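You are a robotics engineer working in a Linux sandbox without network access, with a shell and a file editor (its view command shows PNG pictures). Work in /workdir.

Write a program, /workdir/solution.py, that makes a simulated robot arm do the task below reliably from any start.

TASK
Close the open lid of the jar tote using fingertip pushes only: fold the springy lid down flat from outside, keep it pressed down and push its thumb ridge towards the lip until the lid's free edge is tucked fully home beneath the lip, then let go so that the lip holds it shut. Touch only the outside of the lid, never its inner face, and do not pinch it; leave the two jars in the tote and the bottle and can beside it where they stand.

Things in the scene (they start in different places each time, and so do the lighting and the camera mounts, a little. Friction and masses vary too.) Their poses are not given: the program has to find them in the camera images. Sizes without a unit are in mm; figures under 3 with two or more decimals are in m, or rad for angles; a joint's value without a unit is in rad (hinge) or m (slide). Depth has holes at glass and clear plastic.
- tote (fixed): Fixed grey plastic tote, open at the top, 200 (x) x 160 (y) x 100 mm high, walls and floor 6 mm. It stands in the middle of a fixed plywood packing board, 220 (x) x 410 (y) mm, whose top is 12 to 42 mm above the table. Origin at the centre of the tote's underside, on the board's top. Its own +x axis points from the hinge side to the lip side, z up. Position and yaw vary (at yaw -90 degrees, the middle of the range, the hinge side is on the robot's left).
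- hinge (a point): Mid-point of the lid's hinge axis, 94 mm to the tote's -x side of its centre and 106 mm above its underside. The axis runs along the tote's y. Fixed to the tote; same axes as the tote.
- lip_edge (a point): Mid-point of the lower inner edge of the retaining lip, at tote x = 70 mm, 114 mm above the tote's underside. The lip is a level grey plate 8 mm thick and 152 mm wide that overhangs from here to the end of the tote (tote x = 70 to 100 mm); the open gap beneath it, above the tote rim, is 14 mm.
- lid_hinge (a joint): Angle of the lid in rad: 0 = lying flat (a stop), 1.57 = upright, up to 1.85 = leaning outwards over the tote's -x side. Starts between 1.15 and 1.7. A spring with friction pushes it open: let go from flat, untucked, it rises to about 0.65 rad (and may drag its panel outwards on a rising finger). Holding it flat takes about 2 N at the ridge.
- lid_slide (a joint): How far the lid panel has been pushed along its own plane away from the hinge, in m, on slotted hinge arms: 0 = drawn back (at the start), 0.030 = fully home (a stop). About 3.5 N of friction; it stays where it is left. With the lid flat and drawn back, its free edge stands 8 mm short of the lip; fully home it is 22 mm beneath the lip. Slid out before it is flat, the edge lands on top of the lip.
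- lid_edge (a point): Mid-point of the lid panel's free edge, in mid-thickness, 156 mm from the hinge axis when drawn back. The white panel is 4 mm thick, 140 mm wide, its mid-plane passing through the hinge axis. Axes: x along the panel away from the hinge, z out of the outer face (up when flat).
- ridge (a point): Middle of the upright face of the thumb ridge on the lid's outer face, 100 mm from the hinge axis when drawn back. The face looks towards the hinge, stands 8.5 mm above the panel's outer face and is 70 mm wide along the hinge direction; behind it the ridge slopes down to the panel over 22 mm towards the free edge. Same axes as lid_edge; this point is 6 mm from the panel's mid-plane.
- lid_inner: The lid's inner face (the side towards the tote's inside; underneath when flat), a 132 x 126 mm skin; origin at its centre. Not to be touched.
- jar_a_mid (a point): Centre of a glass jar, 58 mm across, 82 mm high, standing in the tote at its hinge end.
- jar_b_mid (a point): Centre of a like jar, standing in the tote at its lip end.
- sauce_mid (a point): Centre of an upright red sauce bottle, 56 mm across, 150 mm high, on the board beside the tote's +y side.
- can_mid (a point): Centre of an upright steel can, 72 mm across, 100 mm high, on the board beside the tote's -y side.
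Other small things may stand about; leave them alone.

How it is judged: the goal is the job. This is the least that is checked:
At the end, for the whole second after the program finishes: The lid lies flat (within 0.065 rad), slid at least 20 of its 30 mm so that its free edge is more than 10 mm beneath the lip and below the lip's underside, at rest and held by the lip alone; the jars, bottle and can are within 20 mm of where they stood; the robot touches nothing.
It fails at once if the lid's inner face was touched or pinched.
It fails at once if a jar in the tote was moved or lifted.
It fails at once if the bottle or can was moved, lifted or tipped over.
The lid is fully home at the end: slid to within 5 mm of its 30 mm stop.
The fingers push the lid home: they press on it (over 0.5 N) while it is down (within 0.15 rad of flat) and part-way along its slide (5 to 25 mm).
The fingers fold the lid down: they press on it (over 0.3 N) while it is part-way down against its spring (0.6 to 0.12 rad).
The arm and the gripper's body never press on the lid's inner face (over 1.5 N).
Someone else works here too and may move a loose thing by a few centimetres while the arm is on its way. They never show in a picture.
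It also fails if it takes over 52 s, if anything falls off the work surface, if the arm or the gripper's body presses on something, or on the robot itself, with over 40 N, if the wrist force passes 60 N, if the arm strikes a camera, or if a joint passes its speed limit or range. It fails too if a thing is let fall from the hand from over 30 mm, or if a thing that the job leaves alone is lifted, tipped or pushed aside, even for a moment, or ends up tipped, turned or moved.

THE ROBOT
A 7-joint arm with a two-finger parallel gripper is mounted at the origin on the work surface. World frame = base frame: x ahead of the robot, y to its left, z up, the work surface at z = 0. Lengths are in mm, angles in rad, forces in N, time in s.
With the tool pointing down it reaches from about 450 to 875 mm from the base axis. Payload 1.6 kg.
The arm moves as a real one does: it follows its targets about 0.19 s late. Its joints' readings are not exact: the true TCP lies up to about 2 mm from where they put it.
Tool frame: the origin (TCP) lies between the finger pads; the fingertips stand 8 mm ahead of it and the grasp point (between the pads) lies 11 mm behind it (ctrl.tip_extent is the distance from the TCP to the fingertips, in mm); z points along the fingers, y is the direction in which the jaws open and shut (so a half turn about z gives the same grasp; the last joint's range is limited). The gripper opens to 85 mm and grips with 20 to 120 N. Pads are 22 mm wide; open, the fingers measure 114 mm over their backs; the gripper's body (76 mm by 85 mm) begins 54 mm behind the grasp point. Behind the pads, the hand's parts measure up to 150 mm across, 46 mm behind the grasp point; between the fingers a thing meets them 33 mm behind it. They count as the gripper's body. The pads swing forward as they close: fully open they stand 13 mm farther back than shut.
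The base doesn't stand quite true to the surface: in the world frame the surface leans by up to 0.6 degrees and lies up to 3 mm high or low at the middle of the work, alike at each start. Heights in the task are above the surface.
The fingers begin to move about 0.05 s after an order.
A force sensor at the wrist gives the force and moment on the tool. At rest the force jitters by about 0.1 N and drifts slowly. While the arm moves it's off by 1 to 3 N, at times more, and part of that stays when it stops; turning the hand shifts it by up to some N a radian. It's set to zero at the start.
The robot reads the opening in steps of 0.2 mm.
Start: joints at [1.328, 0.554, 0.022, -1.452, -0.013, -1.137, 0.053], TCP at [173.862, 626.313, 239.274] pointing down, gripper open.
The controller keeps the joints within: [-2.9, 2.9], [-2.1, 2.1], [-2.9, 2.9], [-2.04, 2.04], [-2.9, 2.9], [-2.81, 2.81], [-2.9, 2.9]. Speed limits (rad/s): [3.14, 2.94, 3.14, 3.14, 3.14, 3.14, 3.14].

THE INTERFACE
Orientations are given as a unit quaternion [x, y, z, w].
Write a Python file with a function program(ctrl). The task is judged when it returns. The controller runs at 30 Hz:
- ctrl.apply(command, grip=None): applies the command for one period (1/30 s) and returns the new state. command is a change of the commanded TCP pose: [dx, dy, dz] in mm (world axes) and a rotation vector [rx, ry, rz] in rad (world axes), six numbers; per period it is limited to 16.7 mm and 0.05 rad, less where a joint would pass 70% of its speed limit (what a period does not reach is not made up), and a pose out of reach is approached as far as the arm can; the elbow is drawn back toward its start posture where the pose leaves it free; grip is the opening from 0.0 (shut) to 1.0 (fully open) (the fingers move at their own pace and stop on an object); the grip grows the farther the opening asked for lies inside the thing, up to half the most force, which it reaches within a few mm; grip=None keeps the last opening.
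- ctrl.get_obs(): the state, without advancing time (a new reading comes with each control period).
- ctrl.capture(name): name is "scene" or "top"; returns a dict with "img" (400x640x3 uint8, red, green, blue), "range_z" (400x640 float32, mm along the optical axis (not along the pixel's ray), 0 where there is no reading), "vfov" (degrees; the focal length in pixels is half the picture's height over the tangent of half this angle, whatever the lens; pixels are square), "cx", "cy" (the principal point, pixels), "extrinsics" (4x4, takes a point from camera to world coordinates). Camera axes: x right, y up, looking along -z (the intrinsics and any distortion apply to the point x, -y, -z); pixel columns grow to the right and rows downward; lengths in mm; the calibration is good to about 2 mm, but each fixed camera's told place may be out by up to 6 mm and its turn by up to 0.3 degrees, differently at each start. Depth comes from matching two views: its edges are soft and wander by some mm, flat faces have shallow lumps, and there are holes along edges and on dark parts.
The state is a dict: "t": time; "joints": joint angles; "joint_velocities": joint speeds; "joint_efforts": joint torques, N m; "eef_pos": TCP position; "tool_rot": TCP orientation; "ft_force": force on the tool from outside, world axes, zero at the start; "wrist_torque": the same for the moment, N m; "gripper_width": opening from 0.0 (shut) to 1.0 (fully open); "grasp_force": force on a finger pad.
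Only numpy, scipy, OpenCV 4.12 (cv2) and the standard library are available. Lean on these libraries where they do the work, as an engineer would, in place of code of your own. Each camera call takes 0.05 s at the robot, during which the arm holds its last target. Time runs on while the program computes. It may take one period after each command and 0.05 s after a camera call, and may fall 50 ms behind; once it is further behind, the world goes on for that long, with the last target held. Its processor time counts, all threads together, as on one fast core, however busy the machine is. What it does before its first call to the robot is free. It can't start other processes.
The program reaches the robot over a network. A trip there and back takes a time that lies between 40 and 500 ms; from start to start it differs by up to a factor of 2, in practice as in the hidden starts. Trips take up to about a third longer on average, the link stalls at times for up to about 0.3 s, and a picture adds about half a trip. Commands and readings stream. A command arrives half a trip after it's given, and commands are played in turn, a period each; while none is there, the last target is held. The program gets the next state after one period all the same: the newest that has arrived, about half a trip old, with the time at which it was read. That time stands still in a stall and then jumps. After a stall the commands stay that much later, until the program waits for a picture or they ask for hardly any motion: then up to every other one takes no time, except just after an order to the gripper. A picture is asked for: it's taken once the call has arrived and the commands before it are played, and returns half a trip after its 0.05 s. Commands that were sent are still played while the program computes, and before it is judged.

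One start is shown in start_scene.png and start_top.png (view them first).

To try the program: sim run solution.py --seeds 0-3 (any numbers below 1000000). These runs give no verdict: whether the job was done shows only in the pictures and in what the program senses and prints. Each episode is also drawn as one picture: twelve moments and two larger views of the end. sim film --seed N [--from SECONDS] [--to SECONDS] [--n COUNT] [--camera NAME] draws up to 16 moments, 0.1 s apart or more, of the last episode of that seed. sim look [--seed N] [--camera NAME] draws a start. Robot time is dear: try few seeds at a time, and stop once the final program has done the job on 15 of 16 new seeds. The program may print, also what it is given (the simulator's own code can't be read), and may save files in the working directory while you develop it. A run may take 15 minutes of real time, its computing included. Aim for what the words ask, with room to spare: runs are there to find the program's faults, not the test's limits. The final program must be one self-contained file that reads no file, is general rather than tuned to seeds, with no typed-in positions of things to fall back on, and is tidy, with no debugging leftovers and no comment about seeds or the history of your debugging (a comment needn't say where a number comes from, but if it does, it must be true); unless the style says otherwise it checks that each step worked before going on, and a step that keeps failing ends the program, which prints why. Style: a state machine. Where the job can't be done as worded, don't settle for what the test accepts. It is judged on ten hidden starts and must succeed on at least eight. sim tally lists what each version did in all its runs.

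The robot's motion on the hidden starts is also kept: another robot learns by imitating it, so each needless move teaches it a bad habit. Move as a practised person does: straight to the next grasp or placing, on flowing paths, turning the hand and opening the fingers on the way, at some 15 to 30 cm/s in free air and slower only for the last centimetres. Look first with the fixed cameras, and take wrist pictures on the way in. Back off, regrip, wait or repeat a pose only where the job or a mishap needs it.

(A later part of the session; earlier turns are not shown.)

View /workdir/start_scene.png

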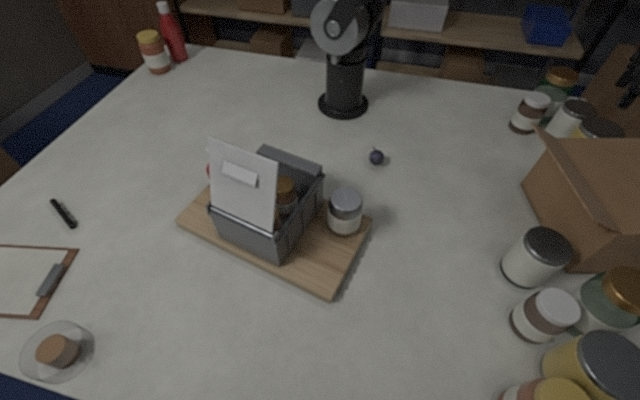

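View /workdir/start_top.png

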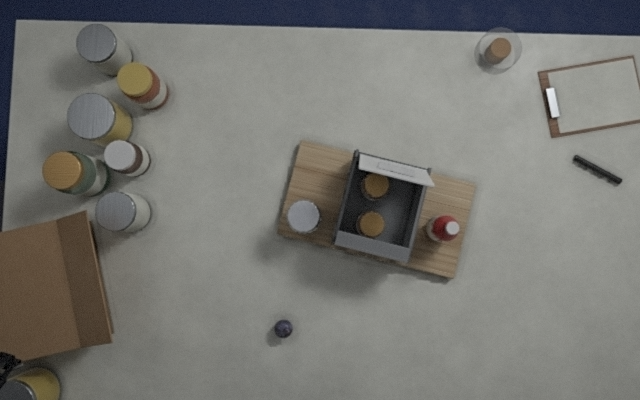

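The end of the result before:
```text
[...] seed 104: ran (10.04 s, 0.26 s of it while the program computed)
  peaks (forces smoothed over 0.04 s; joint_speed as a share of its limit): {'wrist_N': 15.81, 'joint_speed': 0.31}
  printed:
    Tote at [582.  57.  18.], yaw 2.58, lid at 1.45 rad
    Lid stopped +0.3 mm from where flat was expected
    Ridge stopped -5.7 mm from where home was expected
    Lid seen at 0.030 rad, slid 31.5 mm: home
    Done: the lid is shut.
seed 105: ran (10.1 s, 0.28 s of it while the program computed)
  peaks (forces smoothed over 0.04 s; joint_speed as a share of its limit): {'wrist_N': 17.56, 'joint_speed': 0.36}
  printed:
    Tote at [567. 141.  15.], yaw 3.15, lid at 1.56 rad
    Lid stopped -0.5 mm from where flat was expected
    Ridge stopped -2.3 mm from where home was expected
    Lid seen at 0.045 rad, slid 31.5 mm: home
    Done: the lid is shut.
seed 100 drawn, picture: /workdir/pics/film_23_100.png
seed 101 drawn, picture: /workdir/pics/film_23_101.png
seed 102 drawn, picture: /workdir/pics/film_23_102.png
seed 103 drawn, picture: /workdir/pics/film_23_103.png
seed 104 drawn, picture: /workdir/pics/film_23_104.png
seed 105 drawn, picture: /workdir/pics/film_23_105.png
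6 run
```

```bash
cd /workdir; f=$(sim film --seed 100 --from 3.9 --to 6.0 --n 12 --camera scene | awk '{print $2}'); python3 -c "
import cv2,numpy as np
im=cv2.imread('$f');t=[cv2.resize(im[r*225:r*225+170,c*300:c*300+170],None,fx=2.8,fy=2.8,interpolation=cv2.INTER_CUBIC) for r in range(3) for c in range(4)]
cv2.imwrite('a.png',(255*(np.vstack([np.hstack(t[i:i+4]) for i in(0,4,8)])/255)**.7).astype('u1'))"
```

View /workdir/a.png

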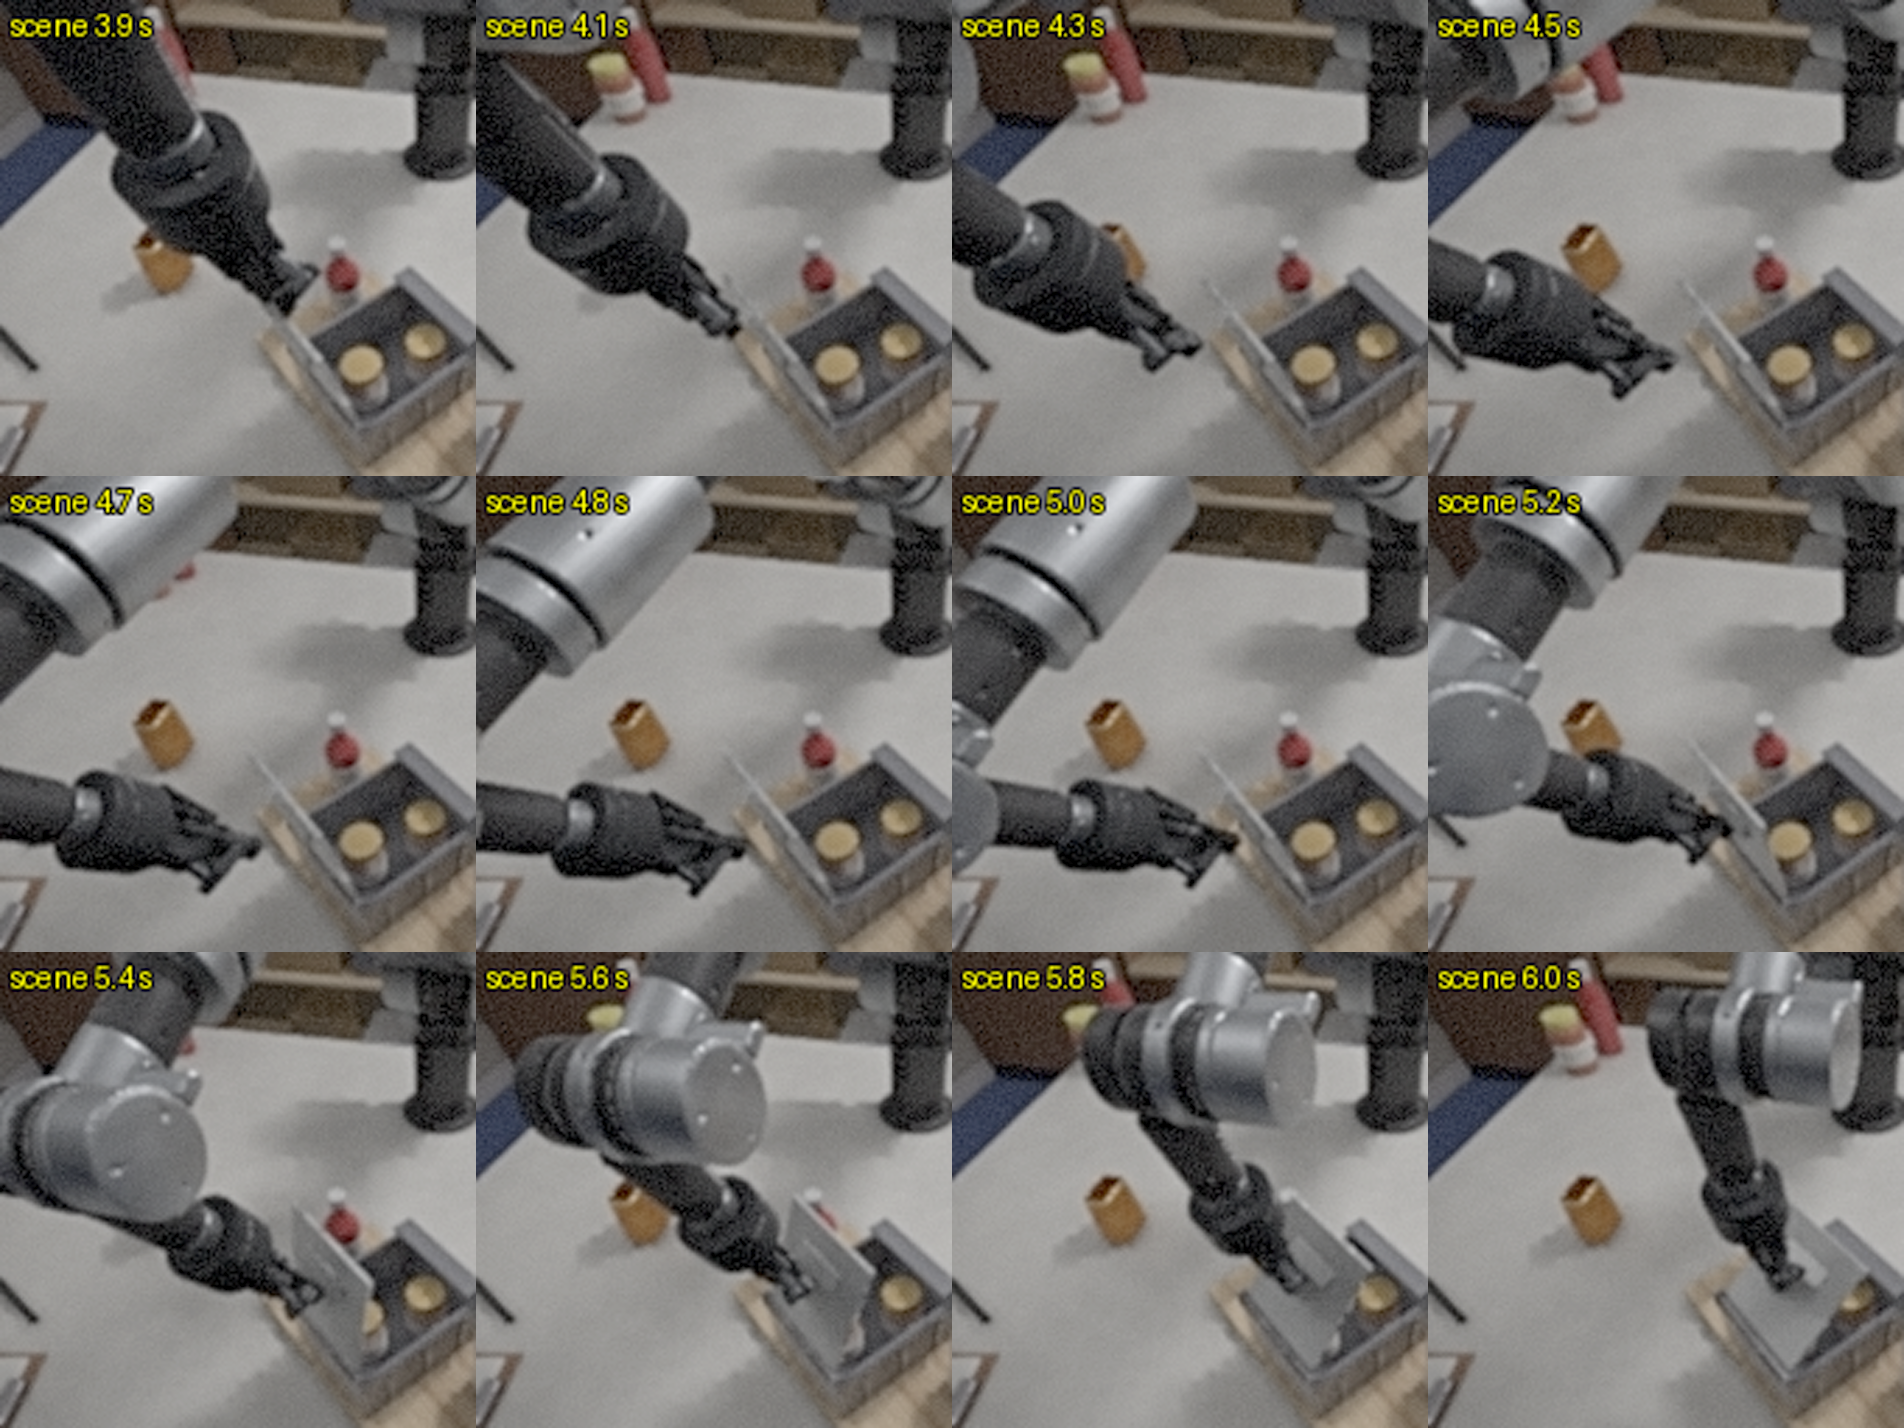

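```bash
cd /workdir; sim run solution.py --seeds 106-115 | grep -v -e drawn -e printed; sim tally | tail -15; python3 -c "
import cv2,numpy as np,glob
T=[]
for s in range(100,116):
    im=cv2.imread(glob.glob(f'pics/film_*_{s}.png')[0]);T.append(np.hstack([cv2.resize(im[:225,:300],(600,450))[110:380,130:450],im[675:,600:][110:380,130:450]]))
T+=[0*T[0]]*2
cv2.imwrite('a.png',np.vstack([np.hstack(T[i:i+3]) for i in range(0,18,3)]))"; sed -n '1,66p;/^class Arm/,$p' solution.py
```

View /workdir/a.png

```text
seed 106: ran (10.97 s, 0.33 s of it while the program computed)
  peaks (forces smoothed over 0.04 s; joint_speed as a share of its limit): {'wrist_N': 26.43, 'joint_speed': 0.22}
    Tote at [ 598. -132.   16.], yaw 3.09, lid at 1.18 rad
    Lid stopped +0.6 mm from where flat was expected
    Ridge stopped -1.7 mm from where home was expected
    Lid seen at 0.045 rad, slid 33.0 mm: home
    Done: the lid is shut.
seed 107: ran (10.27 s, 0.26 s of it while the program computed)
  peaks (forces smoothed over 0.04 s; joint_speed as a share of its limit): {'wrist_N': 23.91, 'joint_speed': 0.3}
    Tote at [570. -10.  27.], yaw 3.50, lid at 1.31 rad
    Lid stopped +0.3 mm from where flat was expected
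    Ridge stopped -0.3 mm from where home was expected
    Lid seen at 0.030 rad, slid 30.0 mm: home
    Done: the lid is shut.
seed 108: ran (9.47 s, 0.32 s of it while the program computed)
  peaks (forces smoothed over 0.04 s; joint_speed as a share of its limit): {'wrist_N': 15.7, 'joint_speed': 0.23}
    Tote at [584.  36.  16.], yaw 2.92, lid at 1.19 rad
    Lid stopped -0.4 mm from where flat was expected
    Ridge stopped -4.3 mm from where home was expected
    Lid seen at 0.045 rad, slid 31.5 mm: home
    Done: the lid is shut.
seed 109: ran (9.8 s, 0.26 s of it while the program computed)
  peaks (forces smoothed over 0.04 s; joint_speed as a share of its limit): {'wrist_N': 13.89, 'joint_speed': 0.33}
    Tote at [556.  94.  35.], yaw 2.89, lid at 1.45 rad
    Lid stopped -0.2 mm from where flat was expected
    Ridge stopped -4.3 mm from where home was expected
    Lid seen at 0.045 rad, slid 29.5 mm: home
    Done: the lid is shut.
seed 110: ran (11.5 s, 0.3 s of it while the program computed)
  peaks (forces smoothed over 0.04 s; joint_speed as a share of its limit): {'wrist_N': 24.77, 'joint_speed': 0.41}
    Tote at [587.   5.  34.], yaw 3.14, lid at 1.60 rad
    Lid stopped +0.3 mm from where flat was expected
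    Ridge stopped -8.0 mm from where home was expected
    Lid seen at 0.030 rad, slid 29.0 mm: home
    Done: the lid is shut.
seed 111: ran (10.12 s, 0.28 s of it while the program computed)
  peaks (forces smoothed over 0.04 s; joint_speed as a share of its limit): {'wrist_N': 17.45, 'joint_speed': 0.31}
    Tote at [520. -96.  27.], yaw 3.38, lid at 1.63 rad
    Lid stopped +0.5 mm from where flat was expected
    Ridge stopped -5.4 mm from where home was expected
    Lid seen at 0.045 rad, slid 31.0 mm: home
    Done: the lid is shut.
seed 112: ran (9.65 s, 0.27 s of it while the program computed)
  peaks (forces smoothed over 0.04 s; joint_speed as a share of its limit): {'wrist_N': 16.52, 'joint_speed': 0.22}
    Tote at [522.  99.  36.], yaw 2.42, lid at 1.21 rad
    Lid stopped -0.4 mm from where flat was expected
    Ridge stopped -1.5 mm from where home was expected
    Lid seen at 0.045 rad, slid 31.5 mm: home
    Done: the lid is shut.
seed 113: ran (10.76 s, 0.29 s of it while the program computed)
  peaks (forces smoothed over 0.04 s; joint_speed as a share of its limit): {'wrist_N': 23.68, 'joint_speed': 0.31}
    Tote at [515. -96.  16.], yaw 3.30, lid at 1.63 rad
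    Lid stopped +0.6 mm from where flat was expected
    Ridge stopped -1.5 mm from where home was expected
    Lid seen at 0.045 rad, slid 32.5 mm: home
    Done: the lid is shut.
seed 114: ran (9.73 s, 0.28 s of it while the program computed)
  peaks (forces smoothed over 0.04 s; joint_speed as a share of its limit): {'wrist_N': 16.5, 'joint_speed': 0.32}
    Tote at [ 569. -103.   25.], yaw 3.45, lid at 1.43 rad
    Lid stopped +0.3 mm from where flat was expected
    Ridge stopped -7.6 mm from where home was expected
    Lid seen at 0.045 rad, slid 31.5 mm: home
    Done: the lid is shut.
seed 115: ran (9.59 s, 0.24 s of it while the program computed)
  peaks (forces smoothed over 0.04 s; joint_speed as a share of its limit): {'wrist_N': 18.75, 'joint_speed': 0.28}
    Tote at [573.  26.  29.], yaw 3.62, lid at 1.28 rad
    Lid stopped -0.3 mm from where flat was expected
    Ridge stopped -1.8 mm from where home was expected
    Lid seen at 0.030 rad, slid 29.5 mm: home
    Done: the lid is shut.
10 run
version 1, cap.py: 8 runs, on seeds 0-7; peak wrist force 0 N, highest fall 0 mm, largest shift of a thing to be left alone 0 mm
version 2, kin.py: 1 runs, on seeds 0; peak wrist force 1 N, highest fall 0 mm, largest shift of a thing to be left alone 0 mm
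version 3, dev.py: 2 runs, on seeds 0-1; peak wrist force 16 N, highest fall 0 mm, largest shift of a thing to be left alone 0 mm
version 4, dev.py: 3 runs, on seeds 3-5; peak wrist force 22 N, highest fall 0 mm, largest shift of a thing to be left alone 0 mm
version 5, f1.py: 1 runs, on seeds 6; peak wrist force 36 N, highest fall 0 mm, largest shift of a thing to be left alone 0 mm
version 6, f2.py: 1 runs, on seeds 7; peak wrist force 20 N, highest fall 0 mm, largest shift of a thing to be left alone 0 mm
version 7, f2.py: 1 runs, on seeds 2; peak wrist force 18 N, highest fall 0 mm, largest shift of a thing to be left alone 0 mm
version 8, solution.py as it stands: 16 runs, on seeds 100-115; peak wrist force 26 N, highest fall 0 mm, largest shift of a thing to be left alone 0 mm
"""Close the jar tote's lid with one fingertip stroke: fold it flat, then push it home under the lip.

The tote and lid are found by fitting their known shape to the depth of both fixed cameras.
The shut fingertips meet the lid's outer face just short of the thumb ridge and follow it round
the hinge; the flat stop and the home stop are found by force. Units: mm, rad, N, s.
"""
from collections import Counter, deque
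from dataclasses import dataclass
from enum import Enum, auto

import cv2
import numpy as np
from scipy import ndimage
from scipy.interpolate import BSpline
from scipy.optimize import least_squares
from scipy.spatial.transform import Rotation

# The tote in its own frame. A box is (lowest corner, highest corner).
HINGE = np.array([-94.0, 0.0, 106.0])
BOARD_HALF_X, BOARD_HALF_Y = 110.0, 205.0
FIXED_BOXES = np.array([
    [(-BOARD_HALF_X, -BOARD_HALF_Y, -42), (BOARD_HALF_X, BOARD_HALF_Y, 0)],
    [(-100, -80, 0), (100, 80, 6)],       # floor
    [(-100, -80, 0), (-94, 80, 100)],     # four walls
    [(94, -80, 0), (100, 80, 100)],
    [(-100, -80, 0), (100, -74, 100)],
    [(-100, 74, 0), (100, 80, 100)],
    [(70, -76, 114), (100, 76, 122)],     # lip
])

# The lid in its own frame: origin on the hinge, x along the panel, z out of the outer face.
LID_LENGTH, LID_HALF_WIDTH, LID_FACE = 156.0, 70.0, 2.0
RIDGE_X, RIDGE_HEIGHT, RIDGE_LENGTH = 100.0, 8.5, 22.0
SLIDE_TRAVEL = 30.0

# The robot. The "tip" is the edge of the shut fingertips that leads towards the lip.
PERIOD = 1 / 30
LONGEST_LAG = 1.5
PAD_HALF_WIDTH = 11.0
SHOULDER = np.array([0.0, 0.0, 281.0])
WRIST_BEHIND_TIP = 308.0
WRIST_NEAREST, WRIST_FARTHEST = 515.0, 903.0    # comfortable distances from the shoulder
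# Spheres round the shut hand: distance behind the fingertips, sideways offset, radius.
HAND_SPHERES = np.array([(10, 0, 14), (35, 0, 22), (65, -35, 24), (65, 35, 24),
                         (105, -25, 42), (105, 25, 42), (150, 0, 45)], float)

# Plan-view grid over the work surface.
GRID_CORNER, GRID_CELL, GRID_SHAPE = np.array([0.0, -800.0]), 10.0, (110, 160)

# The stroke.
RIDGE_GAP = 20.0            # the tip lands this far on the hinge side of the ridge
STANDOFF = 18.0             # the fold starts this far off the outer face
HAND_TO_LID_ANGLES = np.linspace(0.52, 0.2, 17)     # best first; they keep the hand's body off the lid
HOVER = 8.0                 # the slow press starts this far above flat
FLAT_TOLERANCE = 6.0        # how far below its expected height the flat stop is sought
ON_LIP_ANGLE = 0.07         # a stop felt at a greater lid angle is the top of the lip
HOME_TOLERANCE = 12.0       # how far the home stop may be from where the cameras put it
SHUT_ANGLE, SHUT_SLIDE = 0.08, 27.0     # what the cameras must show at the end
LID_MARGIN, CLUTTER_MARGIN, CAMERA_MARGIN = 35.0, 55.0, 220.0
OFF_PATH = 20.0             # how far the measured tip may be from where it should be
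LIFT_OFF = (-35.0, 0.0, 90.0)           # the move that lets go, in the tote's axes
TRAVEL_SPEED, FOLD_SPEED, TOUCH_SPEED, PUSH_SPEED, FEEL_SPEED = 300.0, 150.0, 90.0, 50.0, 14.0
ACCELERATION, TURN_SPEED, LEAN_SPEED = 700.0, 1.2, 0.6
FLAT_FORCE, HOLD_FORCE, DRAG_FORCE, HOME_FORCE, BUMP_FORCE = 4.0, 2.0, 10.0, 10.0, 12.0
STOP_STIFFNESS = 7.0        # N/mm, of the flat lid under the fingertips
MAX_TRIES = 3
class Arm:
    """Streams tip poses to the controller, with the fingers shut."""

    def __init__(self, ctrl, tote):
        self.ctrl = ctrl
        state = ctrl.get_obs()
        self.states = deque([state], maxlen=12)
        self.tcp = np.array(state["eef_pos"])
        self.rotation = Rotation.from_quat(state["tool_rot"])
        # Lead with whichever side of the hand faces the lip once the base has swung to the tote.
        swing = np.arctan2(tote.origin[1], tote.origin[0]) - np.arctan2(self.tcp[1], self.tcp[0])
        tool_x = self.rotation.apply([1, 0, 0])
        heading = np.arctan2(tool_x[1], tool_x[0])
        half_turns = round((tote.yaw - swing - heading) / np.pi)
        self.side = -1 if half_turns % 2 else 1
        self.tip_in_tool = np.array([self.side * PAD_HALF_WIDTH, 0, ctrl.tip_extent])
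        self.pose = np.array([*self.tip(), heading + half_turns * np.pi, 0.0])

    def tip(self, age=0):
        """Where the tip was measured, age readings ago; self.pose is where it is told to be."""
        state = self.states[-1 - age]
        return state["eef_pos"] + Rotation.from_quat(state["tool_rot"]).apply(self.tip_in_tool)

    def is_still(self):
        """False while the link stalls, since no time passes between the readings."""
        elapsed = self.states[-1]["t"] - self.states[-4]["t"]
        return np.linalg.norm(self.tip() - self.tip(3)) < 0.4 * FEEL_SPEED * elapsed

    def force(self):
        return self.states[-1]["ft_force"]

    def recent_force(self):
        return np.median([state["ft_force"] for state in self.states], axis=0)

    def force_rise(self):
        """The force over its recent level, which is free of the sensor's slowly shifting offset."""
        return self.force() - self.recent_force()

    def bumped(self):
        return np.linalg.norm(self.force_rise()) > BUMP_FORCE

    def step(self, pose):
        leading, sideways, pointing = hand_axes(pose)
        rotation = Rotation.from_matrix(np.column_stack([self.side * leading, self.side * sideways, pointing]))
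        tcp = pose[:3] - rotation.apply(self.tip_in_tool)
        command = np.r_[tcp - self.tcp, (rotation * self.rotation.inv()).as_rotvec()]
        self.pose, self.tcp, self.rotation = pose, tcp, rotation
        self.states.append(self.ctrl.apply(command, grip=0.0))

    def follow(self, poses, until=lambda: False):
        """Play the poses; returns whether until() cut them short."""
        for pose in poses:
            self.step(pose)
            if until():
                return True
        return False

    def seek(self, poses, until):
        """Like follow(), but gives the lagging arm time to arrive before giving up."""
        return self.follow([*poses, *[poses[-1]] * round(LONGEST_LAG / PERIOD)], until)

    def is_within(self, distance, pose):
        return np.linalg.norm(self.tip() - pose[:3]) < distance

    def halt(self, offset=0.0):
        """Take back the lead that the target has over the lagging arm."""
        lead = self.pose[:3] - self.tip() - offset
        count = int(np.linalg.norm(lead) / (TRAVEL_SPEED * PERIOD)) + 2
        self.follow(np.linspace(self.pose, self.pose - [*lead, 0, 0], count)[1:])


# ---------------------------------------------------------------- the state machine

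class State(Enum):
    LOOK = auto()
    APPROACH = auto()
    FOLD = auto()
    PRESS = auto()
    DRAW_BACK = auto()
    TUCK = auto()
    RELEASE = auto()
    INSPECT = auto()
    DONE = auto()
    FAILED = auto()


class LidCloser:
    """Each state's method returns the next state, or raises StepFailed."""

    def __init__(self, ctrl):
        self.ctrl = ctrl
        self.arm = self.tote = self.shifts = self.eyes = self.heights = self.arc = None

    def run(self):
        # state: (what it does, where to go on from if that fails)
        table = {
            State.LOOK: (self.look, State.LOOK),
            State.APPROACH: (self.approach, State.INSPECT),
            State.FOLD: (self.fold, State.RELEASE),
            State.PRESS: (self.press, State.RELEASE),
            State.DRAW_BACK: (self.draw_back, State.RELEASE),
            State.TUCK: (self.tuck, State.RELEASE),
            State.RELEASE: (self.release, State.FAILED),
            State.INSPECT: (self.inspect, State.INSPECT),
        }
        state, tries = State.LOOK, Counter()
        while state in table:
            action, fallback = table[state]
            tries[state] += 1
            try:
                state = action()
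            except StepFailed as why:
                print(f"{state.name} failed: {why}")
                state = fallback
            if tries[state] >= MAX_TRIES:
                print(f"{state.name} has been tried {MAX_TRIES} times")
                state = State.FAILED
        print("Done: the lid is shut." if state is State.DONE else "Giving up: the lid is not known to be shut.")

    def capture(self):
        return [self.ctrl.capture(name) for name in ("top", "scene")]

    def tip_over_lid(self):
        """The tip's distance from the hinge along the flat lid, and its height above the outer face."""
        along, _, height = self.tote.to_lid(self.arm.tip(), 0)
        return along, height - LID_FACE

    def look(self):
        pictures = self.capture()
        clouds = [point_cloud(picture) for picture in pictures]
        self.eyes = [camera_position(picture) for picture in pictures]
        points = np.vstack(clouds)
        self.tote, self.shifts = fit_tote(clouds, self.eyes, search_tote(points))
        self.arm = Arm(self.ctrl, self.tote)
        self.heights = safe_heights(points, self.tote, self.arm.tip())
        print(f"Tote at {self.tote.origin.round()}, yaw {self.tote.yaw:.2f}, lid at {self.tote.lid_angle:.2f} rad")
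        return State.APPROACH

    def approach(self):
        arm = self.arm
        self.arc = fold_path(self.tote)
        path = approach_path(arm.pose, self.arc, self.tote, self.heights, self.eyes)
        if arm.follow(timed(path, TRAVEL_SPEED, end_speed=TOUCH_SPEED), arm.bumped):
            arm.halt(STANDOFF * arm.force_rise() / np.linalg.norm(arm.force_rise()))
            raise StepFailed("the hand met something on the way")
        if np.linalg.norm(path[:, :3] - arm.tip(), axis=1).min() > OFF_PATH:
            raise StepFailed("the arm did not keep to its path")
        return State.FOLD

    def fold(self):
        arm = self.arm
        if arm.follow(timed(self.arc, FOLD_SPEED, TOUCH_SPEED, FEEL_SPEED), arm.bumped):
            arm.halt()
            raise StepFailed("the lid jammed on its way down")
        return State.PRESS

    def press(self):
        """Feel for the flat stop, then ease off to a light hold."""
        arm = self.arm
        depth = self.tote.to_lid(arm.pose[:3], 0)[2] - LID_FACE + FLAT_TOLERANCE
        poses = timed(line(arm.pose, (0, 0, -depth)), FEEL_SPEED, FEEL_SPEED)
        if not arm.seek(poses, lambda: arm.force_rise()[2] > FLAT_FORCE):
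            raise StepFailed("no stop was felt under the lid")
        along, height = self.tip_over_lid()
        print(f"Lid stopped {height:+.1f} mm from where flat was expected")
        on_lip = height / along > ON_LIP_ANGLE
        excess = arm.force_rise()[2] - (DRAG_FORCE if on_lip else HOLD_FORCE)
        arm.halt((0, 0, excess / STOP_STIFFNESS))
        return State.DRAW_BACK if on_lip else State.TUCK

    def draw_back(self):
        """The edge lies on top of the lip: drag the panel towards the hinge until it comes off."""
        arm = self.arm
        back = self.tote.from_lid((0, 0, 0), 0) - arm.pose[:3]
        poses = timed(line(arm.pose, SLIDE_TRAVEL * back / np.linalg.norm(back)), PUSH_SPEED)
        if not arm.seek(poses, lambda: arm.is_within(4, poses[-1])):
            raise StepFailed("the fingertips stuck while drawing the panel back")
        return State.PRESS

    def tuck(self):
        """Push the ridge towards the lip until the panel stands against its home stop."""
        arm, ahead = self.arm, self.tote.axes[:, 0]
        home = RIDGE_X + SLIDE_TRAVEL
        unloaded = arm.recent_force()

        def stopped():
            push = (unloaded - arm.force()) @ ahead
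            return push > (HOME_FORCE if arm.is_still() else 2 * HOME_FORCE)

        path = line(arm.pose, (home + 1.5 * HOME_TOLERANCE - self.tip_over_lid()[0]) * ahead)
        speeds = np.interp(self.tote.to_lid(path[:, :3], 0)[:, 0],
                           [home - HOME_TOLERANCE, home - 2], [PUSH_SPEED, FEEL_SPEED])
        if not arm.seek(timed(path, speeds), stopped):
            raise StepFailed("no stop was felt behind the ridge")
        miss = self.tip_over_lid()[0] - home
        arm.halt(-ahead)
        print(f"Ridge stopped {miss:+.1f} mm from where home was expected")
        if miss < -HOME_TOLERANCE:
            raise StepFailed("the lid stopped short of home")
        return State.RELEASE

    def release(self):
        """Lift off up and back, so that an untucked lid would rise without being dragged outwards."""
        arm = self.arm
        poses = timed(line(arm.pose, self.tote.axes @ LIFT_OFF), TRAVEL_SPEED)
        if not arm.seek(poses, lambda: arm.is_within(OFF_PATH, poses[-1])):
            raise StepFailed("the hand did not lift clear")
        return State.INSPECT

    def inspect(self):
        points = np.vstack([point_cloud(picture) + shift for picture, shift in zip(self.capture(), self.shifts)])
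        angle, slide = measure_lid(self.tote, points)
        self.tote.lid_angle, self.tote.lid_slide = angle, min(slide, SLIDE_TRAVEL)
        shut = angle < SHUT_ANGLE and slide >= SHUT_SLIDE
        print(f"Lid seen at {angle:.3f} rad, slid {slide:.1f} mm: {'home' if shut else 'not home'}")
        return State.DONE if shut else State.APPROACH


def program(ctrl):
    cv2.setNumThreads(1)
    LidCloser(ctrl).run()
```

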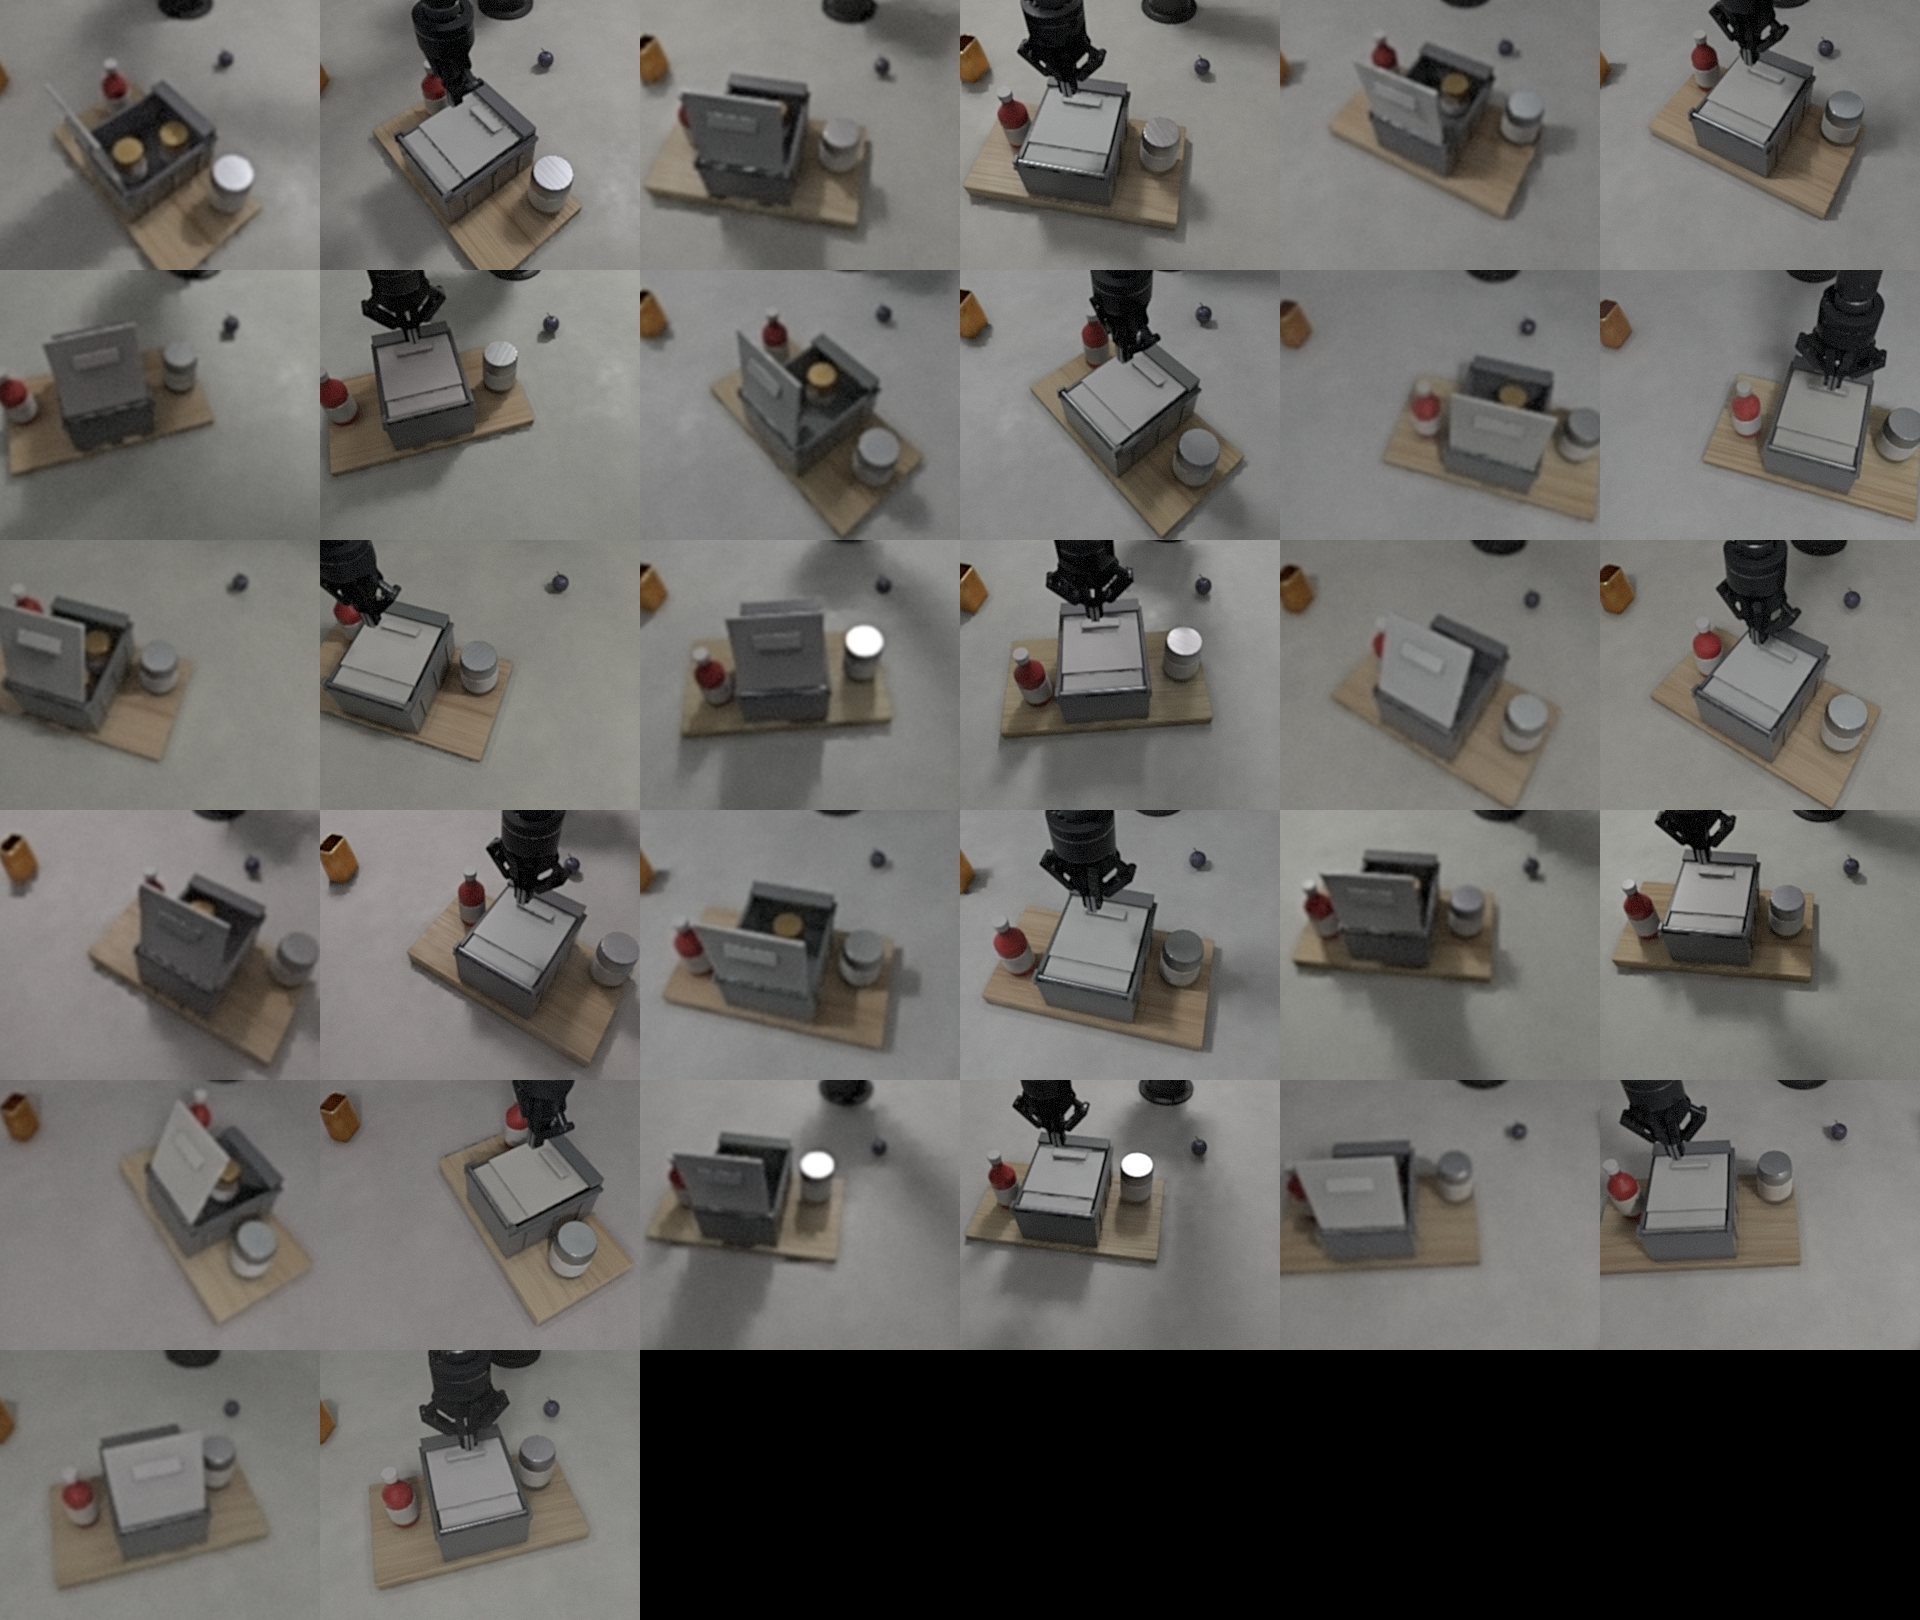

